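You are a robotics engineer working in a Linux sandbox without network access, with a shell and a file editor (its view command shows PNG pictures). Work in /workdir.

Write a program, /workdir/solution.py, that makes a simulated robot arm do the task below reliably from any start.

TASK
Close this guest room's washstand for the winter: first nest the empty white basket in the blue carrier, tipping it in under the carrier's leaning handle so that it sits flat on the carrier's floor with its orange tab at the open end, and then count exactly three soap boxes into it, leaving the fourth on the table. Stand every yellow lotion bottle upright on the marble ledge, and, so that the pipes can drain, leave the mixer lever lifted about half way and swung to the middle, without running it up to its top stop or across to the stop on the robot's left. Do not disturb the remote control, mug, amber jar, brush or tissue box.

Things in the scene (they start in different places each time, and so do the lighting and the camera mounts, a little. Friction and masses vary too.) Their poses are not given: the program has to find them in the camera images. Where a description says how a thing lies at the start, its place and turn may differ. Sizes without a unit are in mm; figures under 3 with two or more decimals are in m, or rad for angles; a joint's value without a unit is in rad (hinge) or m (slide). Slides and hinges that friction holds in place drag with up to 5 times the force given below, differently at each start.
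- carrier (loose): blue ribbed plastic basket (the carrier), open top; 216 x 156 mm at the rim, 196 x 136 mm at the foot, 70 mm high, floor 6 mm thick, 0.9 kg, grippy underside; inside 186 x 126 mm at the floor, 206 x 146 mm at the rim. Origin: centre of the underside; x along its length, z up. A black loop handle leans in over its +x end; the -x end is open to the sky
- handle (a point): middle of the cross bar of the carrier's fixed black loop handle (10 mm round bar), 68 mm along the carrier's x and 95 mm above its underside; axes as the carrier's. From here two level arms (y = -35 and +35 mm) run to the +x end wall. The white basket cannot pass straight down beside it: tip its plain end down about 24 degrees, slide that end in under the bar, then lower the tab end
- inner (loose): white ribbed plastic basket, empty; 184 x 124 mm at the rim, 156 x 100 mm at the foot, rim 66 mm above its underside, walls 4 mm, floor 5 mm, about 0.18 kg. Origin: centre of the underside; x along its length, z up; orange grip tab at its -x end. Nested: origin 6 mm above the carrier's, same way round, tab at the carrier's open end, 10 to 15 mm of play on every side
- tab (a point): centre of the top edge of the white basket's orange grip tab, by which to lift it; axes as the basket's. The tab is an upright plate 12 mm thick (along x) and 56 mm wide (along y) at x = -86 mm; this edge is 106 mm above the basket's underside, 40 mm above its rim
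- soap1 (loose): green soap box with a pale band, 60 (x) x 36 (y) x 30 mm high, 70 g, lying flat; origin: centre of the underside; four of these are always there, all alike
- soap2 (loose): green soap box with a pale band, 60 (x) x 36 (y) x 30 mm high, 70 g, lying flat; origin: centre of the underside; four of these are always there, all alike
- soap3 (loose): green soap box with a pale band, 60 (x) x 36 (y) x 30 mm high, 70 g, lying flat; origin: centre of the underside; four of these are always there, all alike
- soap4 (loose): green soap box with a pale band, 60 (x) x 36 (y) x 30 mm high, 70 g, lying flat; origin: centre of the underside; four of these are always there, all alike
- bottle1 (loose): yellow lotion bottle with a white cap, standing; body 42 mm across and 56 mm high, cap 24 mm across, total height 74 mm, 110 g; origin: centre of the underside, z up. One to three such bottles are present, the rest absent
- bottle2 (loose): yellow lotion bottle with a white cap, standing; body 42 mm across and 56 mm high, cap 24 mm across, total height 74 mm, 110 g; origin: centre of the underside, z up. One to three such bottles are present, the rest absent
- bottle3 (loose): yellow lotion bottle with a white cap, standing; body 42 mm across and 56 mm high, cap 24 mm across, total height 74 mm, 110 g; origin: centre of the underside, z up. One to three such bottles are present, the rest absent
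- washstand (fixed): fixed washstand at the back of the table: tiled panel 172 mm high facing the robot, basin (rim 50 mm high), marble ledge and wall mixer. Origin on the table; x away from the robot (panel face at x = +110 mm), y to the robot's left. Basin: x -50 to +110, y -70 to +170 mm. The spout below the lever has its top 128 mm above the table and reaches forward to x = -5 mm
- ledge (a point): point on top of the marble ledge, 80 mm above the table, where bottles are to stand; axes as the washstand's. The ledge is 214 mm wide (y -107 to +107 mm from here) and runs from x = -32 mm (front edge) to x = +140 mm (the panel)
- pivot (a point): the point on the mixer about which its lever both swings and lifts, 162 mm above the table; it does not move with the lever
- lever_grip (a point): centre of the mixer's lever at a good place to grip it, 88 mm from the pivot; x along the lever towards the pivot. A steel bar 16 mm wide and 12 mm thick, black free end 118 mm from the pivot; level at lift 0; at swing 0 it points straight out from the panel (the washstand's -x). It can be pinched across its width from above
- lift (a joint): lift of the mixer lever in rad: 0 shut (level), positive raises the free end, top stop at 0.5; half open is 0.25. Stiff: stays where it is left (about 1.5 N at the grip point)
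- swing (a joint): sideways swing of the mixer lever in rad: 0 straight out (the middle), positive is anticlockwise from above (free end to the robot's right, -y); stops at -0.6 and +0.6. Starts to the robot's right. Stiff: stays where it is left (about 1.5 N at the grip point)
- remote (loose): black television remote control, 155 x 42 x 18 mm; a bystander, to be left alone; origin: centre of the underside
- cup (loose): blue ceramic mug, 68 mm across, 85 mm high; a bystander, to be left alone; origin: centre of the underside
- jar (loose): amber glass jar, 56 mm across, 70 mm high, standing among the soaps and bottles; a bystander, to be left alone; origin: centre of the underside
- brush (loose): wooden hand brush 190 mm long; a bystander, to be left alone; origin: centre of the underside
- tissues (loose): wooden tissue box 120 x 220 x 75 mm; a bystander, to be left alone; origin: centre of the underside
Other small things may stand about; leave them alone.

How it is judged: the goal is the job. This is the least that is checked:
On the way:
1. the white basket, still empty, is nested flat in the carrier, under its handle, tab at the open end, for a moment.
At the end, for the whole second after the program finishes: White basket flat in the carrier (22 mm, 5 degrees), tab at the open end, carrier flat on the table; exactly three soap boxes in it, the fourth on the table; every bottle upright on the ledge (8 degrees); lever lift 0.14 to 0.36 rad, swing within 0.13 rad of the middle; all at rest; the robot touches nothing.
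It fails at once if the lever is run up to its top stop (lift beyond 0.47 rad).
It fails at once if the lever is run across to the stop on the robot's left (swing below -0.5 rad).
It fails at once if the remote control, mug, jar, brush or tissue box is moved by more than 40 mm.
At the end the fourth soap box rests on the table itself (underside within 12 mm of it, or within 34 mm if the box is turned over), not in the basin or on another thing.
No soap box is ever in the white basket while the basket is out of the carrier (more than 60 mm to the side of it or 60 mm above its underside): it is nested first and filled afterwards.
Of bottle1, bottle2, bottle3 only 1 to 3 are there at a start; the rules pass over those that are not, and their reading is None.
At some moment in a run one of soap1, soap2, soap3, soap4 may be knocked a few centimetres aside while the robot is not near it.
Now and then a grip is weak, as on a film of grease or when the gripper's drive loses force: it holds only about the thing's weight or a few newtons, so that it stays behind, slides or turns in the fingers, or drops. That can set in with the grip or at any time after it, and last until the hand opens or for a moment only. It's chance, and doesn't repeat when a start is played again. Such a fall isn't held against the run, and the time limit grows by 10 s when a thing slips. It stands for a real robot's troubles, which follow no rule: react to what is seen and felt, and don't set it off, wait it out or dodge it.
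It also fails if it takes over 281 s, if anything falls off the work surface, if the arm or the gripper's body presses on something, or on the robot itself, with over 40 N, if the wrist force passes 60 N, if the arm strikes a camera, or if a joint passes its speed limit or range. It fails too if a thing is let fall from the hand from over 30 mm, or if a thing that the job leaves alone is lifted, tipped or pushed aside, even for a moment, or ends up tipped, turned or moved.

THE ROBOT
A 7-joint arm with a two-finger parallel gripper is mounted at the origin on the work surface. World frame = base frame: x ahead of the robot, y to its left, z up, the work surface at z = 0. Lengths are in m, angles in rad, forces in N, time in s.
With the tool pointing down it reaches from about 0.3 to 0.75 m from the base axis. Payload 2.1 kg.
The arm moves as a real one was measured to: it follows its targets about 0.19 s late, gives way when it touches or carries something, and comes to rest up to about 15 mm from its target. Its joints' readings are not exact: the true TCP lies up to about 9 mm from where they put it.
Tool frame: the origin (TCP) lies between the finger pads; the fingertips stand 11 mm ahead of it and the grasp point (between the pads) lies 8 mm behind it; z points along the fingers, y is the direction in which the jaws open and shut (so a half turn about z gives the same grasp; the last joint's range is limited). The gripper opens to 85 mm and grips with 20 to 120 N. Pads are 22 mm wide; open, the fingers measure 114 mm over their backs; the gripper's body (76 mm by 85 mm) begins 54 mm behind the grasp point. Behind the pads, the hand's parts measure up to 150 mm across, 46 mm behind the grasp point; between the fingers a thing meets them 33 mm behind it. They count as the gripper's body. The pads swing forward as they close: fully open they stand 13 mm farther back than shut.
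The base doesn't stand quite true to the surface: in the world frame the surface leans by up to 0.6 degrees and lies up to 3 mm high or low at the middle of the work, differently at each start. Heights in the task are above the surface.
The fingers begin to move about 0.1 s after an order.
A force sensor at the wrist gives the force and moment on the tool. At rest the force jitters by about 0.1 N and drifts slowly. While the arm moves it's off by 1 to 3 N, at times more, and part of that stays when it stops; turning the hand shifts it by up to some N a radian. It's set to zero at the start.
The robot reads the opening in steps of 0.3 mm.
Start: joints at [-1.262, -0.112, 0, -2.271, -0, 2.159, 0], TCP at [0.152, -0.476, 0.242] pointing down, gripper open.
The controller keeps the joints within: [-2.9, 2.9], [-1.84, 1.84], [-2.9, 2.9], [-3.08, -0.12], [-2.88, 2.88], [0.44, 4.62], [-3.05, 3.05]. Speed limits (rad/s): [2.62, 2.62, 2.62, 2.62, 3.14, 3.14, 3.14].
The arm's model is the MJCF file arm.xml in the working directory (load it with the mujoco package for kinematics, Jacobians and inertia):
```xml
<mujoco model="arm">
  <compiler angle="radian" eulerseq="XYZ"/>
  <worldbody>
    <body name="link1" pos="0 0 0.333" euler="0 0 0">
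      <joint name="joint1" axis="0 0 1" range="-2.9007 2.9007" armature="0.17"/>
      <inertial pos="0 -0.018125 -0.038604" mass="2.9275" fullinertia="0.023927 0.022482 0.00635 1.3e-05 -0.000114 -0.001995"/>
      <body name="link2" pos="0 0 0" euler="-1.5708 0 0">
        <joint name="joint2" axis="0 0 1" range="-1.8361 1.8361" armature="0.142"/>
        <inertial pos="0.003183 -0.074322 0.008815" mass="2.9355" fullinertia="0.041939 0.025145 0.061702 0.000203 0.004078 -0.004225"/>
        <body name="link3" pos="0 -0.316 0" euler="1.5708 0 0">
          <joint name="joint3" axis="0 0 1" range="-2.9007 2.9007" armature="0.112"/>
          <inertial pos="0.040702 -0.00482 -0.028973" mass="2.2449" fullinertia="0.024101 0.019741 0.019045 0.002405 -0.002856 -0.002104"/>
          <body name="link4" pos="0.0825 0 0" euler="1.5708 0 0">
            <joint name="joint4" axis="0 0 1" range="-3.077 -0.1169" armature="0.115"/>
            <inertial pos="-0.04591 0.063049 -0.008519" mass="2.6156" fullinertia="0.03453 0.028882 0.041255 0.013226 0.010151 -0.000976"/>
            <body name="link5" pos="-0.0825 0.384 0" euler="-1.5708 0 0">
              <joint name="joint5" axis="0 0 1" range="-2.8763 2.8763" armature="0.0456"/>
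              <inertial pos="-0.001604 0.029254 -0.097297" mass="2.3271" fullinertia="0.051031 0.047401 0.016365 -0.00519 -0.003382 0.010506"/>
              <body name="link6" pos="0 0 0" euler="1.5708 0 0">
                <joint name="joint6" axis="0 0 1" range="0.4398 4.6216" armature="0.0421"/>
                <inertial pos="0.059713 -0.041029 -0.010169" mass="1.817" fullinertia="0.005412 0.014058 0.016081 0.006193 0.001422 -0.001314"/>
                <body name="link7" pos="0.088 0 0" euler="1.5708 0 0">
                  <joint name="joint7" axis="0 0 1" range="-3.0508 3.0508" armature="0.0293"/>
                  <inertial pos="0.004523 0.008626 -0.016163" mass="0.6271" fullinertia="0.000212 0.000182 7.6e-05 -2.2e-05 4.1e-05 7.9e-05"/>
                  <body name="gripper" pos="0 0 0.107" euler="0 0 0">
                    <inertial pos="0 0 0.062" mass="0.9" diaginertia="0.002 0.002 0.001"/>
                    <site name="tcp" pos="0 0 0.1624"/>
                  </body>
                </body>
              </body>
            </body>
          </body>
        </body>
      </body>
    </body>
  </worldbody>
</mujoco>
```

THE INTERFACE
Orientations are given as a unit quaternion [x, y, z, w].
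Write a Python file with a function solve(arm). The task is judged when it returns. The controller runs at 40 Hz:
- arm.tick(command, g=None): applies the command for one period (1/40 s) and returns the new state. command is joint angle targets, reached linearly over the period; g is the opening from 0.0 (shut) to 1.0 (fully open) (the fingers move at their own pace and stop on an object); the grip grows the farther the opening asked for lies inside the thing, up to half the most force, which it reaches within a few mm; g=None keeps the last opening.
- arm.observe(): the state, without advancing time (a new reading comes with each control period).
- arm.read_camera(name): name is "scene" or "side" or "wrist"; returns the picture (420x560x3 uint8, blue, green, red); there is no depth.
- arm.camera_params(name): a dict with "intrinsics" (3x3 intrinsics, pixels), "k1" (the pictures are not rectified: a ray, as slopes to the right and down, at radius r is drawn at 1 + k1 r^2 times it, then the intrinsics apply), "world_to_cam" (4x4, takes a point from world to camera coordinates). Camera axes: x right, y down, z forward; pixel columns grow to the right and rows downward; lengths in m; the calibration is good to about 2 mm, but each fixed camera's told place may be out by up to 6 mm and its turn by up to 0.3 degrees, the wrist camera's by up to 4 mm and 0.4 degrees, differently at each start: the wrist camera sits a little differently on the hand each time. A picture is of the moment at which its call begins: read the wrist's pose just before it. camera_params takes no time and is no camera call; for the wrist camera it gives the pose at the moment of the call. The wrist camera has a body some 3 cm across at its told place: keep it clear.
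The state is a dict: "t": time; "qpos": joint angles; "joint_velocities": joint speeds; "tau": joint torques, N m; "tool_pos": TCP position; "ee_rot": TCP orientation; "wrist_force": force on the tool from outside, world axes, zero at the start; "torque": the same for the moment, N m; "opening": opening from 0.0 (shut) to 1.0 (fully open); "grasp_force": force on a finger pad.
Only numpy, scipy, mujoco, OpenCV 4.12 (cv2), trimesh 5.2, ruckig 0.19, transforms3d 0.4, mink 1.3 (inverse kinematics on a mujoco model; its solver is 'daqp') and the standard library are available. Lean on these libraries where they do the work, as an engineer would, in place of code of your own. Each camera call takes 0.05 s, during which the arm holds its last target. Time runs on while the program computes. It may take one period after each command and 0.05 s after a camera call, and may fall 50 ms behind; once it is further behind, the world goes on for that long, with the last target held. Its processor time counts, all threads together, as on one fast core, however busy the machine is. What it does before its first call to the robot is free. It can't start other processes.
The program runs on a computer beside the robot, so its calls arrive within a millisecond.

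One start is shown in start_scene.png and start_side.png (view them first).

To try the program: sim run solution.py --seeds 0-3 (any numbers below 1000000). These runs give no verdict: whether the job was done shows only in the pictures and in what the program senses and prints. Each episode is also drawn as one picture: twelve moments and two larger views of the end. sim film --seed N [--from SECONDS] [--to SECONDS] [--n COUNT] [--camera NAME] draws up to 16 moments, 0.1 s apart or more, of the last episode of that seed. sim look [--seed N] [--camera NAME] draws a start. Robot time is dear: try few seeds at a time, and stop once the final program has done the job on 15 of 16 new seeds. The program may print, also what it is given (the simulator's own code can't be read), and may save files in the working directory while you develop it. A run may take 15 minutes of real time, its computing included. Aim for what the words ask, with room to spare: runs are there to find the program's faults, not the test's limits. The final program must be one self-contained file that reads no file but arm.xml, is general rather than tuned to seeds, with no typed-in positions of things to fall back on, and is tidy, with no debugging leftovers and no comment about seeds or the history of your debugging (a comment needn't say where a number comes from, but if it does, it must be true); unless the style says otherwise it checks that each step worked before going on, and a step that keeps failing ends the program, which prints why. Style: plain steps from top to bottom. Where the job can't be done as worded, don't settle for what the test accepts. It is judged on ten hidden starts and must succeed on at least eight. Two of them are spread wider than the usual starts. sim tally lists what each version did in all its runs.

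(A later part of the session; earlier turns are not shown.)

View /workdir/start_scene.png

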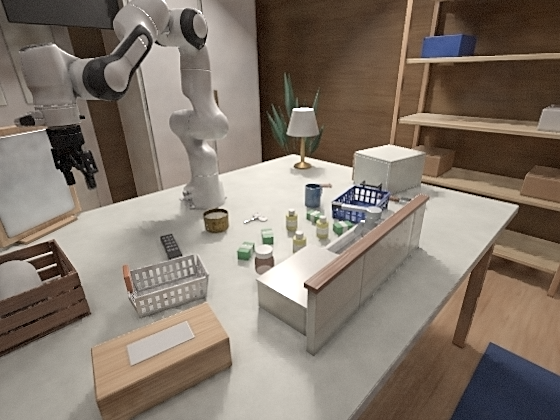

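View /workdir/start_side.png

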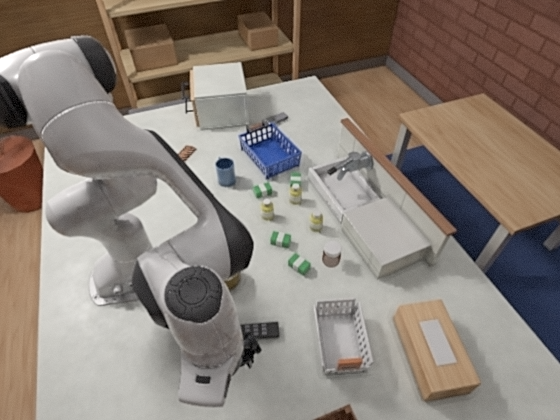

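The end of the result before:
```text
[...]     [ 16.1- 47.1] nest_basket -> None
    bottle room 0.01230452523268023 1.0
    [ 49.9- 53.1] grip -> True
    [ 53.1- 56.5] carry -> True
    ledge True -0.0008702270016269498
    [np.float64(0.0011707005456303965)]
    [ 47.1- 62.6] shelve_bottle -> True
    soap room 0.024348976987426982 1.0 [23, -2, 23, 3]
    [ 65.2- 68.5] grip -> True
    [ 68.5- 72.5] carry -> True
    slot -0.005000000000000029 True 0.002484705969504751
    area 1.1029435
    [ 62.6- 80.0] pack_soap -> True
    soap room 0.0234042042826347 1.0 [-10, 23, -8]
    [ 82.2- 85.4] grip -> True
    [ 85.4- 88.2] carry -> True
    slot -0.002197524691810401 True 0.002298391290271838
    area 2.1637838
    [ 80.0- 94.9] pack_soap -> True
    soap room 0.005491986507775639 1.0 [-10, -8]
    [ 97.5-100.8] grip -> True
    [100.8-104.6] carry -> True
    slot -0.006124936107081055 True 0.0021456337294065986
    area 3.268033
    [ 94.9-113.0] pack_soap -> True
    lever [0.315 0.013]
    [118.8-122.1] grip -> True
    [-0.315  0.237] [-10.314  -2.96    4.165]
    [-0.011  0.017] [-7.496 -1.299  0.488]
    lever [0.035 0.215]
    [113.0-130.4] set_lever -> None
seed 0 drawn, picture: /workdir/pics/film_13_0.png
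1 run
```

```bash
cd /workdir; cat > show.py <<'E'
import pickle,sys,cv2,numpy as np
V,L=pickle.load(open(sys.argv[1],'rb'))
a=float(sys.argv[2]) if len(sys.argv)>2 else 0;b=float(sys.argv[3]) if len(sys.argv)>3 else 999
I=[cv2.putText(cv2.convertScaleAbs(v[1],alpha=1.25),f'{i} t={v[0]:.1f}',(5,20),0,.7,(0,0,255),2) for i,v in enumerate(V) if a<=v[0]<=b][:20]
I+=[0*I[0]]*(-len(I)%4);cv2.imwrite('m.png',np.vstack([np.hstack(I[i:i+4]) for i in range(0,len(I),4)]))
E
python show.py data/r11405.pk 17
```

View /workdir/m.png

View /workdir/pics/film_13_0.png

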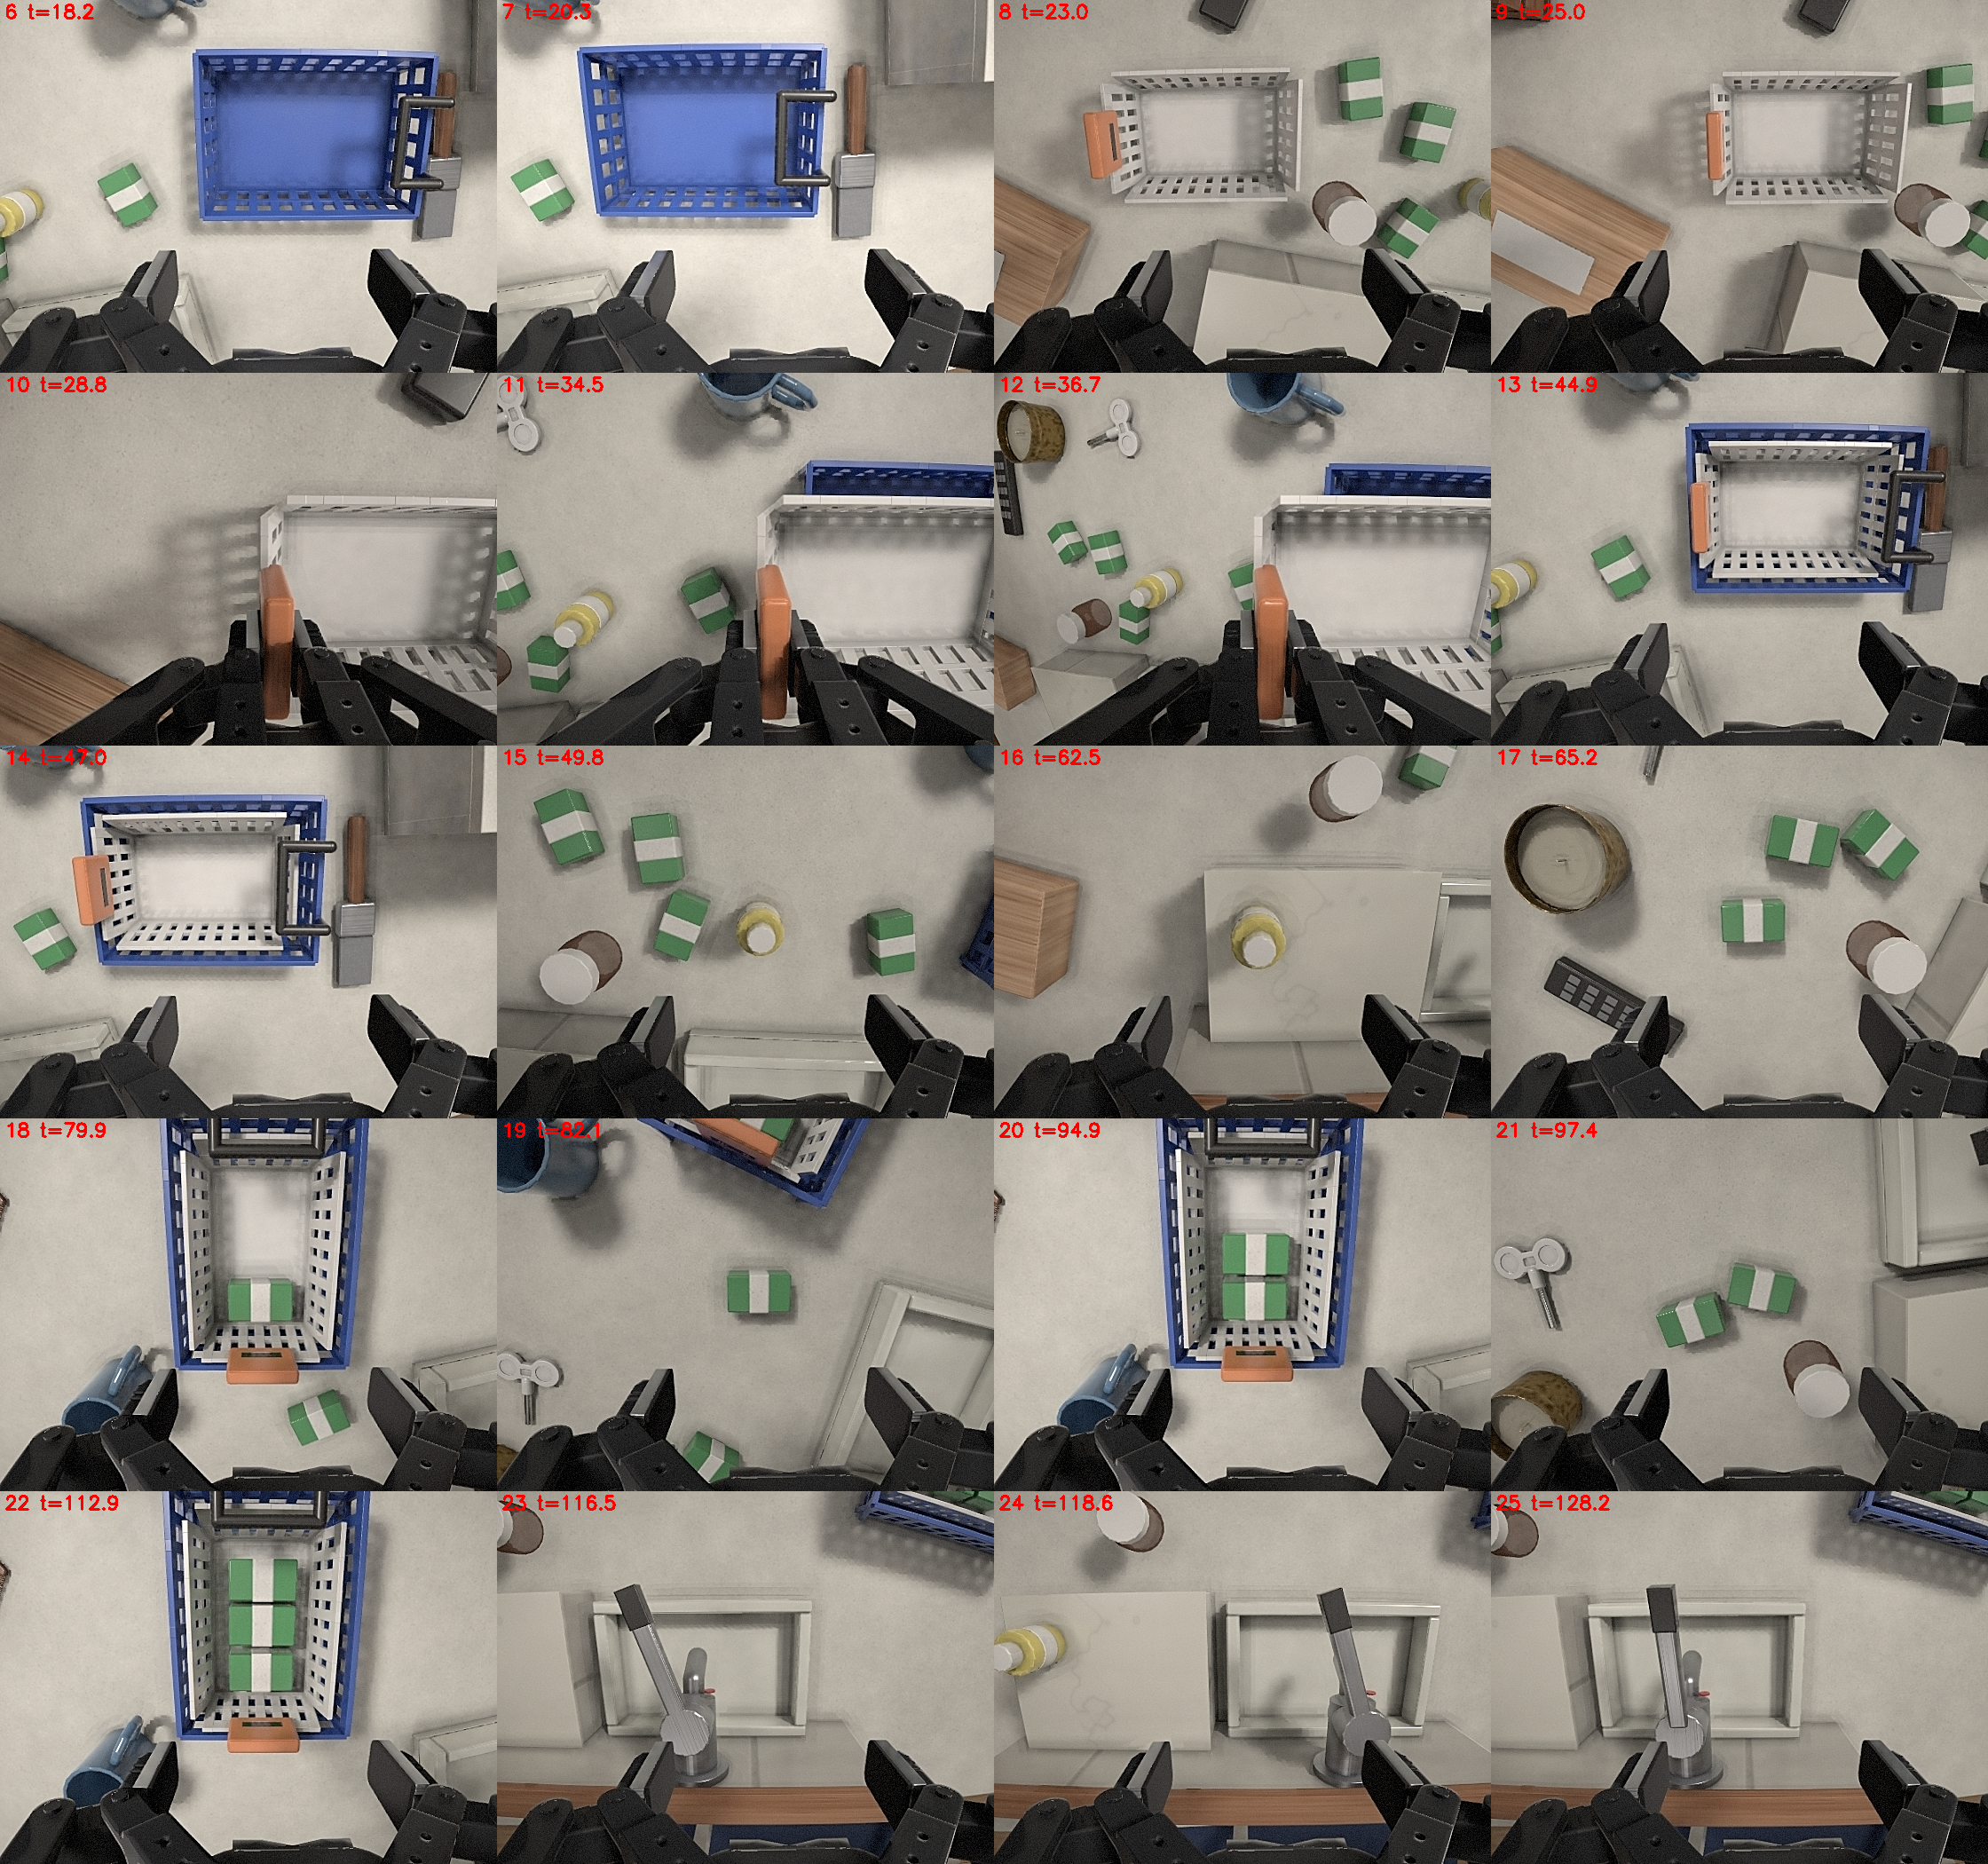

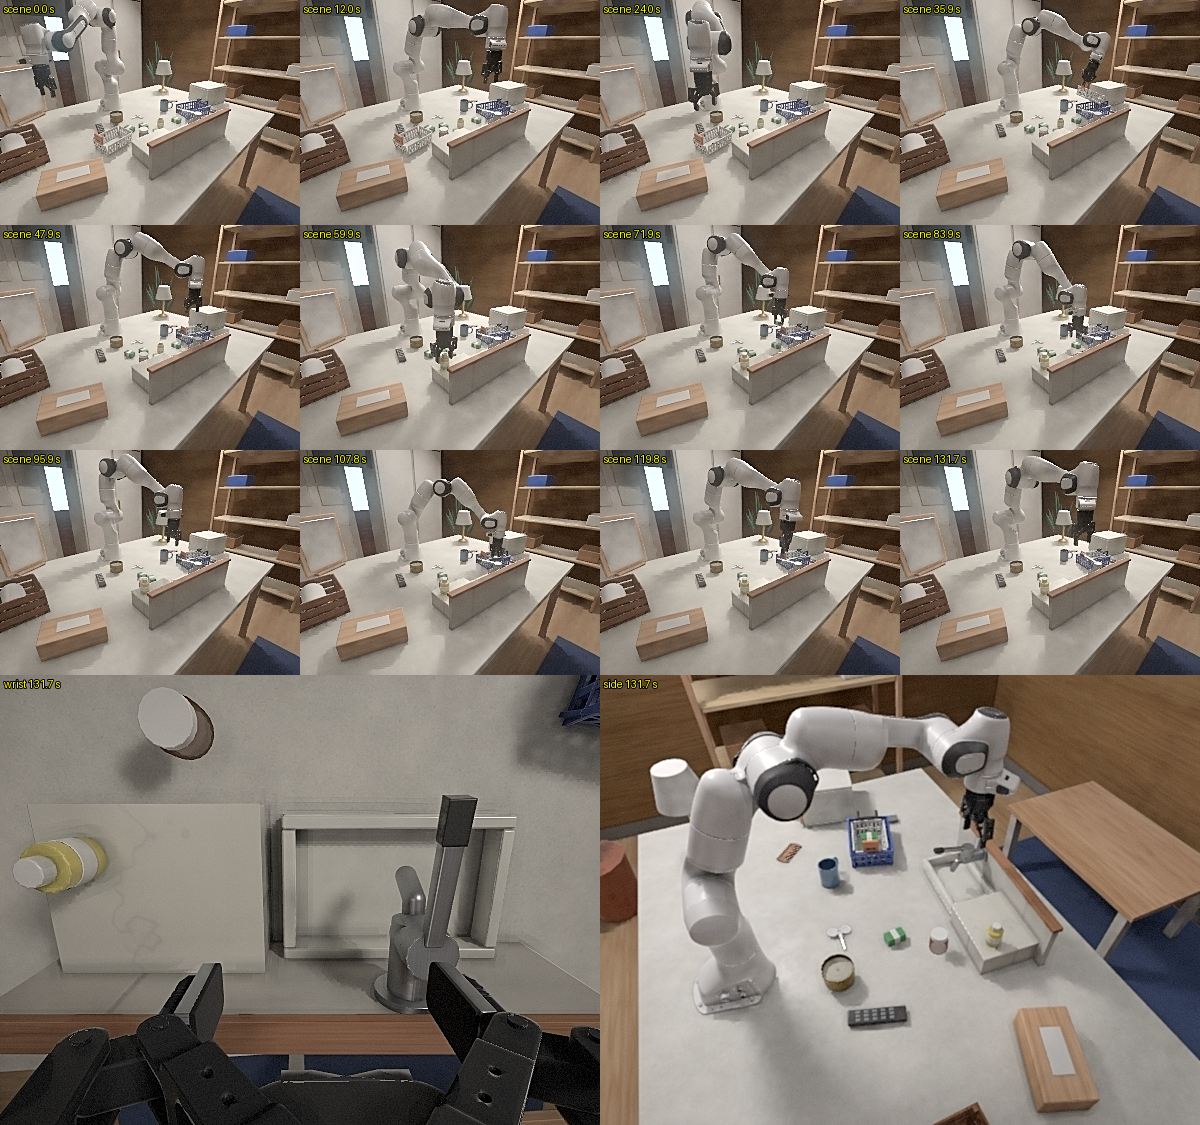

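```bash
cd /workdir; sim run dev.py --seeds 1-6 | grep -v -E '^\s+\[ *-?0\. |^\s+\[\[ |carry -> True|grip -> True'
```

```text
seed 1: ran (153.07 s, 2.67 s of it while the program computed)
  peaks (forces smoothed over 0.04 s; joint_speed as a share of its limit): {'wrist_N': 13.41, 'joint_speed': 0.57}
  printed:
    data/r13188.pk
    True
    True [[ 1.    -0.001 -0.003 -0.005]
     [ 0.001  1.     0.003 -0.   ]
     [ 0.003 -0.003  1.     0.004]
     [ 0.003  1.     0.    -0.   ]
    [ 15.2- 47.4] nest_basket -> None
    bottle room 0.03218756772549433 1.0
    ledge True 0.0031018053308217164
    [np.float64(0.001287018895631391)]
    [ 47.4- 63.4] shelve_bottle -> True
    bottle room 0.020377133405213663 1.0
    ledge True 0.0033726987355490318
    [np.float64(0.0002651090561299937)]
    [ 63.4- 81.0] shelve_bottle -> True
    soap room 0.05 1.0 [50, 28, 44, 0]
    slot -0.005000000000000029 True 0.0030501738235745174
    area 1.1872404
    [ 81.0- 98.3] pack_soap -> True
    soap room 0.0082073931068574 1.0 [28, 44, 0]
    slot -0.0021975246918103865 True 0.008039924988118848
    area 2.329943
    [ 98.3-115.8] pack_soap -> True
    soap room 0.03550283489996534 1.0 [37, 0]
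    slot -0.007861821870773354 True 0.004884510987634157
    area 3.561435
    [115.8-133.4] pack_soap -> True
    lever [0.46  0.023]
    [-0.46   0.227] [-0.436  6.124  2.489]
    [-0.021  0.007] [ 0.62   3.521 -0.986]
    lever [-0.008  0.25 ]
    [133.4-151.8] set_lever -> None
seed 2: ran (153.87 s, 1.68 s of it while the program computed)
  peaks (forces smoothed over 0.04 s; joint_speed as a share of its limit): {'wrist_N': 13.43, 'joint_speed': 0.5}
  printed:
    data/r13190.pk
    True
    False [[ 1.    -0.001 -0.004 -0.005]
     [ 0.001  1.     0.003  0.   ]
     [ 0.004 -0.003  1.     0.004]
     [-0.015  1.     0.     0.003]
    [ 14.3- 46.8] nest_basket -> None
    bottle room 0.04464670953070921 1.0
    ledge True -0.0006060760821621908
    [np.float64(0.002007658193201658)]
    [ 46.8- 61.5] shelve_bottle -> True
    bottle room 0.011884597146016664 1.0
    ledge True -0.002326374509765569
    [np.float64(0.002267620172244491)]
    [ 61.5- 80.3] shelve_bottle -> True
    soap room 0.05 1.0 [12, 50, 50, 24]
    slot -0.005000000000000029 True 0.008770164361500039
    area 1.0251248
    [ 80.3- 97.9] pack_soap -> True
    soap room 0.05 1.0 [12, 50, 24]
    slot -0.002197524691810401 True 0.008794793035514961
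    area 2.1043503
    [ 97.9-115.5] pack_soap -> True
    soap room 0.023608601230550853 0.9689124217106447 [12, 24]
    slot -0.006248466288283026 True 0.011155099682143642
    area 3.2487593
    [115.5-134.1] pack_soap -> True
    lever [0.465 0.006]
    [-0.465  0.244] [-1.859  0.887  2.147]
    [-0.013  0.006] [-0.931 -0.701 -0.077]
    lever [0.024 0.228]
    [134.1-152.6] set_lever -> None
seed 3: ran (168.3 s, 2.15 s of it while the program computed)
  peaks (forces smoothed over 0.04 s; joint_speed as a share of its limit): {'wrist_N': 13.43, 'joint_speed': 0.58}
  printed:
    data/r13189.pk
    True
    True [[ 1.    -0.001 -0.004 -0.006]
     [ 0.001  1.     0.004  0.   ]
     [ 0.004 -0.004  1.     0.013]
    [ 14.7- 47.7] nest_basket -> None
    bottle room 0.029227559347074508 1.0
    ledge True -8.045885109209117e-05
    [np.float64(0.0004351881837432217)]
    [ 47.7- 62.8] shelve_bottle -> True
    bottle room 0.017052256128810613 1.0
    ledge True 0.004071681374328853
    [np.float64(0.0014544834799251971)]
    [ 62.8- 80.8] shelve_bottle -> True
    bottle room 0.048251235669907785 1.0
    ledge True 0.0015214584664637598
    [np.float64(0.0008152191851419943)]
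    [ 80.8- 98.1] shelve_bottle -> True
    soap room 0.05 1.0 [35, 50, 7, 9]
    slot -0.005000000000000135 True 0.009117242146159728
    area 1.1315013
    [ 98.1-116.5] pack_soap -> True
    soap room 0.03405905727492993 1.0 [35, 6, 9]
    slot -0.0021975246918103934 True 0.011395250939409934
    area 2.3361442
    [116.5-132.3] pack_soap -> True
    soap room 0.007618779242569001 0.9689124217106447 [5, 7]
    slot -0.006248466288283012 True 0.013601045469169078
    area 3.59491
    [132.3-150.0] pack_soap -> True
    lever [0.318 0.002]
    [-0.318  0.248] [-2.01   0.29   1.526]
    [-0.007  0.015] [-2.415 -2.673 -1.001]
    lever [0.019 0.226]
    [150.0-167.0] set_lever -> None
seed 4: ran (162.37 s, 2.27 s of it while the program computed)
  peaks (forces smoothed over 0.04 s; joint_speed as a share of its limit): {'wrist_N': 12.39, 'joint_speed': 0.61}
  printed:
    data/r13192.pk
    True
    True [[ 1.    -0.001 -0.004 -0.006]
     [ 0.001  1.     0.003  0.001]
     [ 0.004 -0.003  1.     0.006]
     [ 0.005  1.     0.     0.001]
    [ 14.9- 46.9] nest_basket -> None
    bottle room 0.045717513863380924 1.0
    ledge True 0.000696175637748972
    [np.float64(0.0011452824262576993)]
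    [ 46.9- 62.7] shelve_bottle -> True
    bottle room 0.03860235323687212 1.0
    ledge True 0.00048763647465413507
    [np.float64(0.0013658139455707393)]
    [ 62.7- 79.8] shelve_bottle -> True
    bottle room 0.03740972671349978 1.0
    ledge True 0.012182273513783828
    [np.float64(0.0014874370601659784)]
    [ 79.8- 96.9] shelve_bottle -> True
    soap room 0.03139862078425463 1.0 [4, 5, 32, 31]
    slot -0.005000000000000029 True 0.0029077636598852097
    area 1.0482457
    [ 96.9-113.0] pack_soap -> True
    soap room 0.03196409402598194 1.0 [4, 5, 32]
    slot -0.0021975246918103934 True 0.002096629350816087
    area 2.2107196
    [113.0-128.9] pack_soap -> True
    soap room 0.004689569119835941 1.0 [4, 5]
    slot -0.006438115929062463 True 0.0032167171155749533
    area 3.394802
    [128.9-144.3] pack_soap -> True
    lever [0.314 0.018]
    [-0.314  0.232] [-0.831 -0.702  4.385]
    [0.006 0.011] [ 1.764 -3.628 -0.561]
    lever [0.003 0.238]
    [144.3-161.1] set_lever -> None
seed 5: ran (148.24 s, 2.69 s of it while the program computed)
  peaks (forces smoothed over 0.04 s; joint_speed as a share of its limit): {'wrist_N': 13.59, 'joint_speed': 0.6}
  printed:
    data/r17906.pk
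    True
    True [[ 1.    -0.002 -0.005 -0.005]
     [ 0.002  1.     0.005  0.   ]
     [ 0.005 -0.005  1.     0.006]
     [-0.003  1.     0.     0.   ]
    [ 15.4- 48.1] nest_basket -> None
    bottle room 0.02152454239793795 1.0
    ledge True -0.00010940675587751969
    [np.float64(0.0014289702501379589)]
    [ 48.1- 63.6] shelve_bottle -> True
    bottle room 0.018996150005919407 1.0
    ledge True 0.0003766208483031164
    [np.float64(0.0013963570012494157)]
    [ 63.6- 81.2] shelve_bottle -> True
    soap room 0.05 1.0 [13, 42, 50, 15]
    slot -0.005000000000000029 True 0.003083871588468838
    area 0.9982612
    [ 81.2- 98.9] pack_soap -> True
    soap room 0.05 1.0 [13, 50, 15]
    slot -0.002197524691810401 True 0.0023891230162424795
    area 2.1126463
    [ 98.9-115.9] pack_soap -> True
    soap room 0.015062805421707038 1.0 [13, 15]
    slot -0.006898040549146188 True 0.002967701653981164
    area 3.218874
    [115.9-130.8] pack_soap -> True
    lever [0.294 0.021]
    [-0.294  0.229] [-1.893 -1.17   1.973]
    [-0.002  0.015] [-1.817 -3.101 -0.821]
    lever [0.014 0.2  ]
    [130.8-146.9] set_lever -> None
seed 6: ran (150.27 s, 1.99 s of it while the program computed)
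  peaks (forces smoothed over 0.04 s; joint_speed as a share of its limit): {'wrist_N': 12.37, 'joint_speed': 0.55}
  printed:
    data/r17995.pk
    True
    True [[ 1.    -0.001 -0.003 -0.006]
     [ 0.001  1.     0.003  0.001]
     [ 0.003 -0.003  1.     0.006]
     [ 0.005  1.     0.     0.001]
    [ 14.8- 46.2] nest_basket -> None
    bottle room 0.02823005841627232 1.0
    ledge True 0.0012656494963920045
    [np.float64(0.00045692958195001787)]
    [ 46.2- 62.0] shelve_bottle -> True
    bottle room 0.015520506032563108 1.0
    ledge True 0.004319917938566828
    [np.float64(0.0003313193179386632)]
    [ 62.0- 81.2] shelve_bottle -> True
    soap room 0.042710827284863535 1.0 [8, 41, 6, 16]
    slot -0.005000000000000029 True 0.0024765871289516364
    area 1.0605853
    [ 81.2- 98.1] pack_soap -> True
    soap room 0.016380917849720008 1.0 [9, 5, 16]
    slot -0.0021975246918103865 True 0.0034871782466005044
    area 2.1222746
    [ 98.1-115.7] pack_soap -> True
    soap room 0.009122501299931642 1.0 [9, 6]
    slot -0.006914271886211253 True 0.0035903026062683446
    area 3.2333977
    [115.7-132.6] pack_soap -> True
    lever [0.405 0.007]
    [-0.405  0.243] [-5.698 -1.061  2.836]
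    [-0.011  0.01 ] [-5.054  0.193  0.296]
    lever [0.016 0.246]
    [132.6-149.0] set_lever -> None
seed 1 drawn, picture: /workdir/pics/film_19_1.png
seed 2 drawn, picture: /workdir/pics/film_19_2.png
seed 3 drawn, picture: /workdir/pics/film_19_3.png
seed 4 drawn, picture: /workdir/pics/film_19_4.png
seed 5 drawn, picture: /workdir/pics/film_19_5.png
seed 6 drawn, picture: /workdir/pics/film_19_6.png
6 run
```

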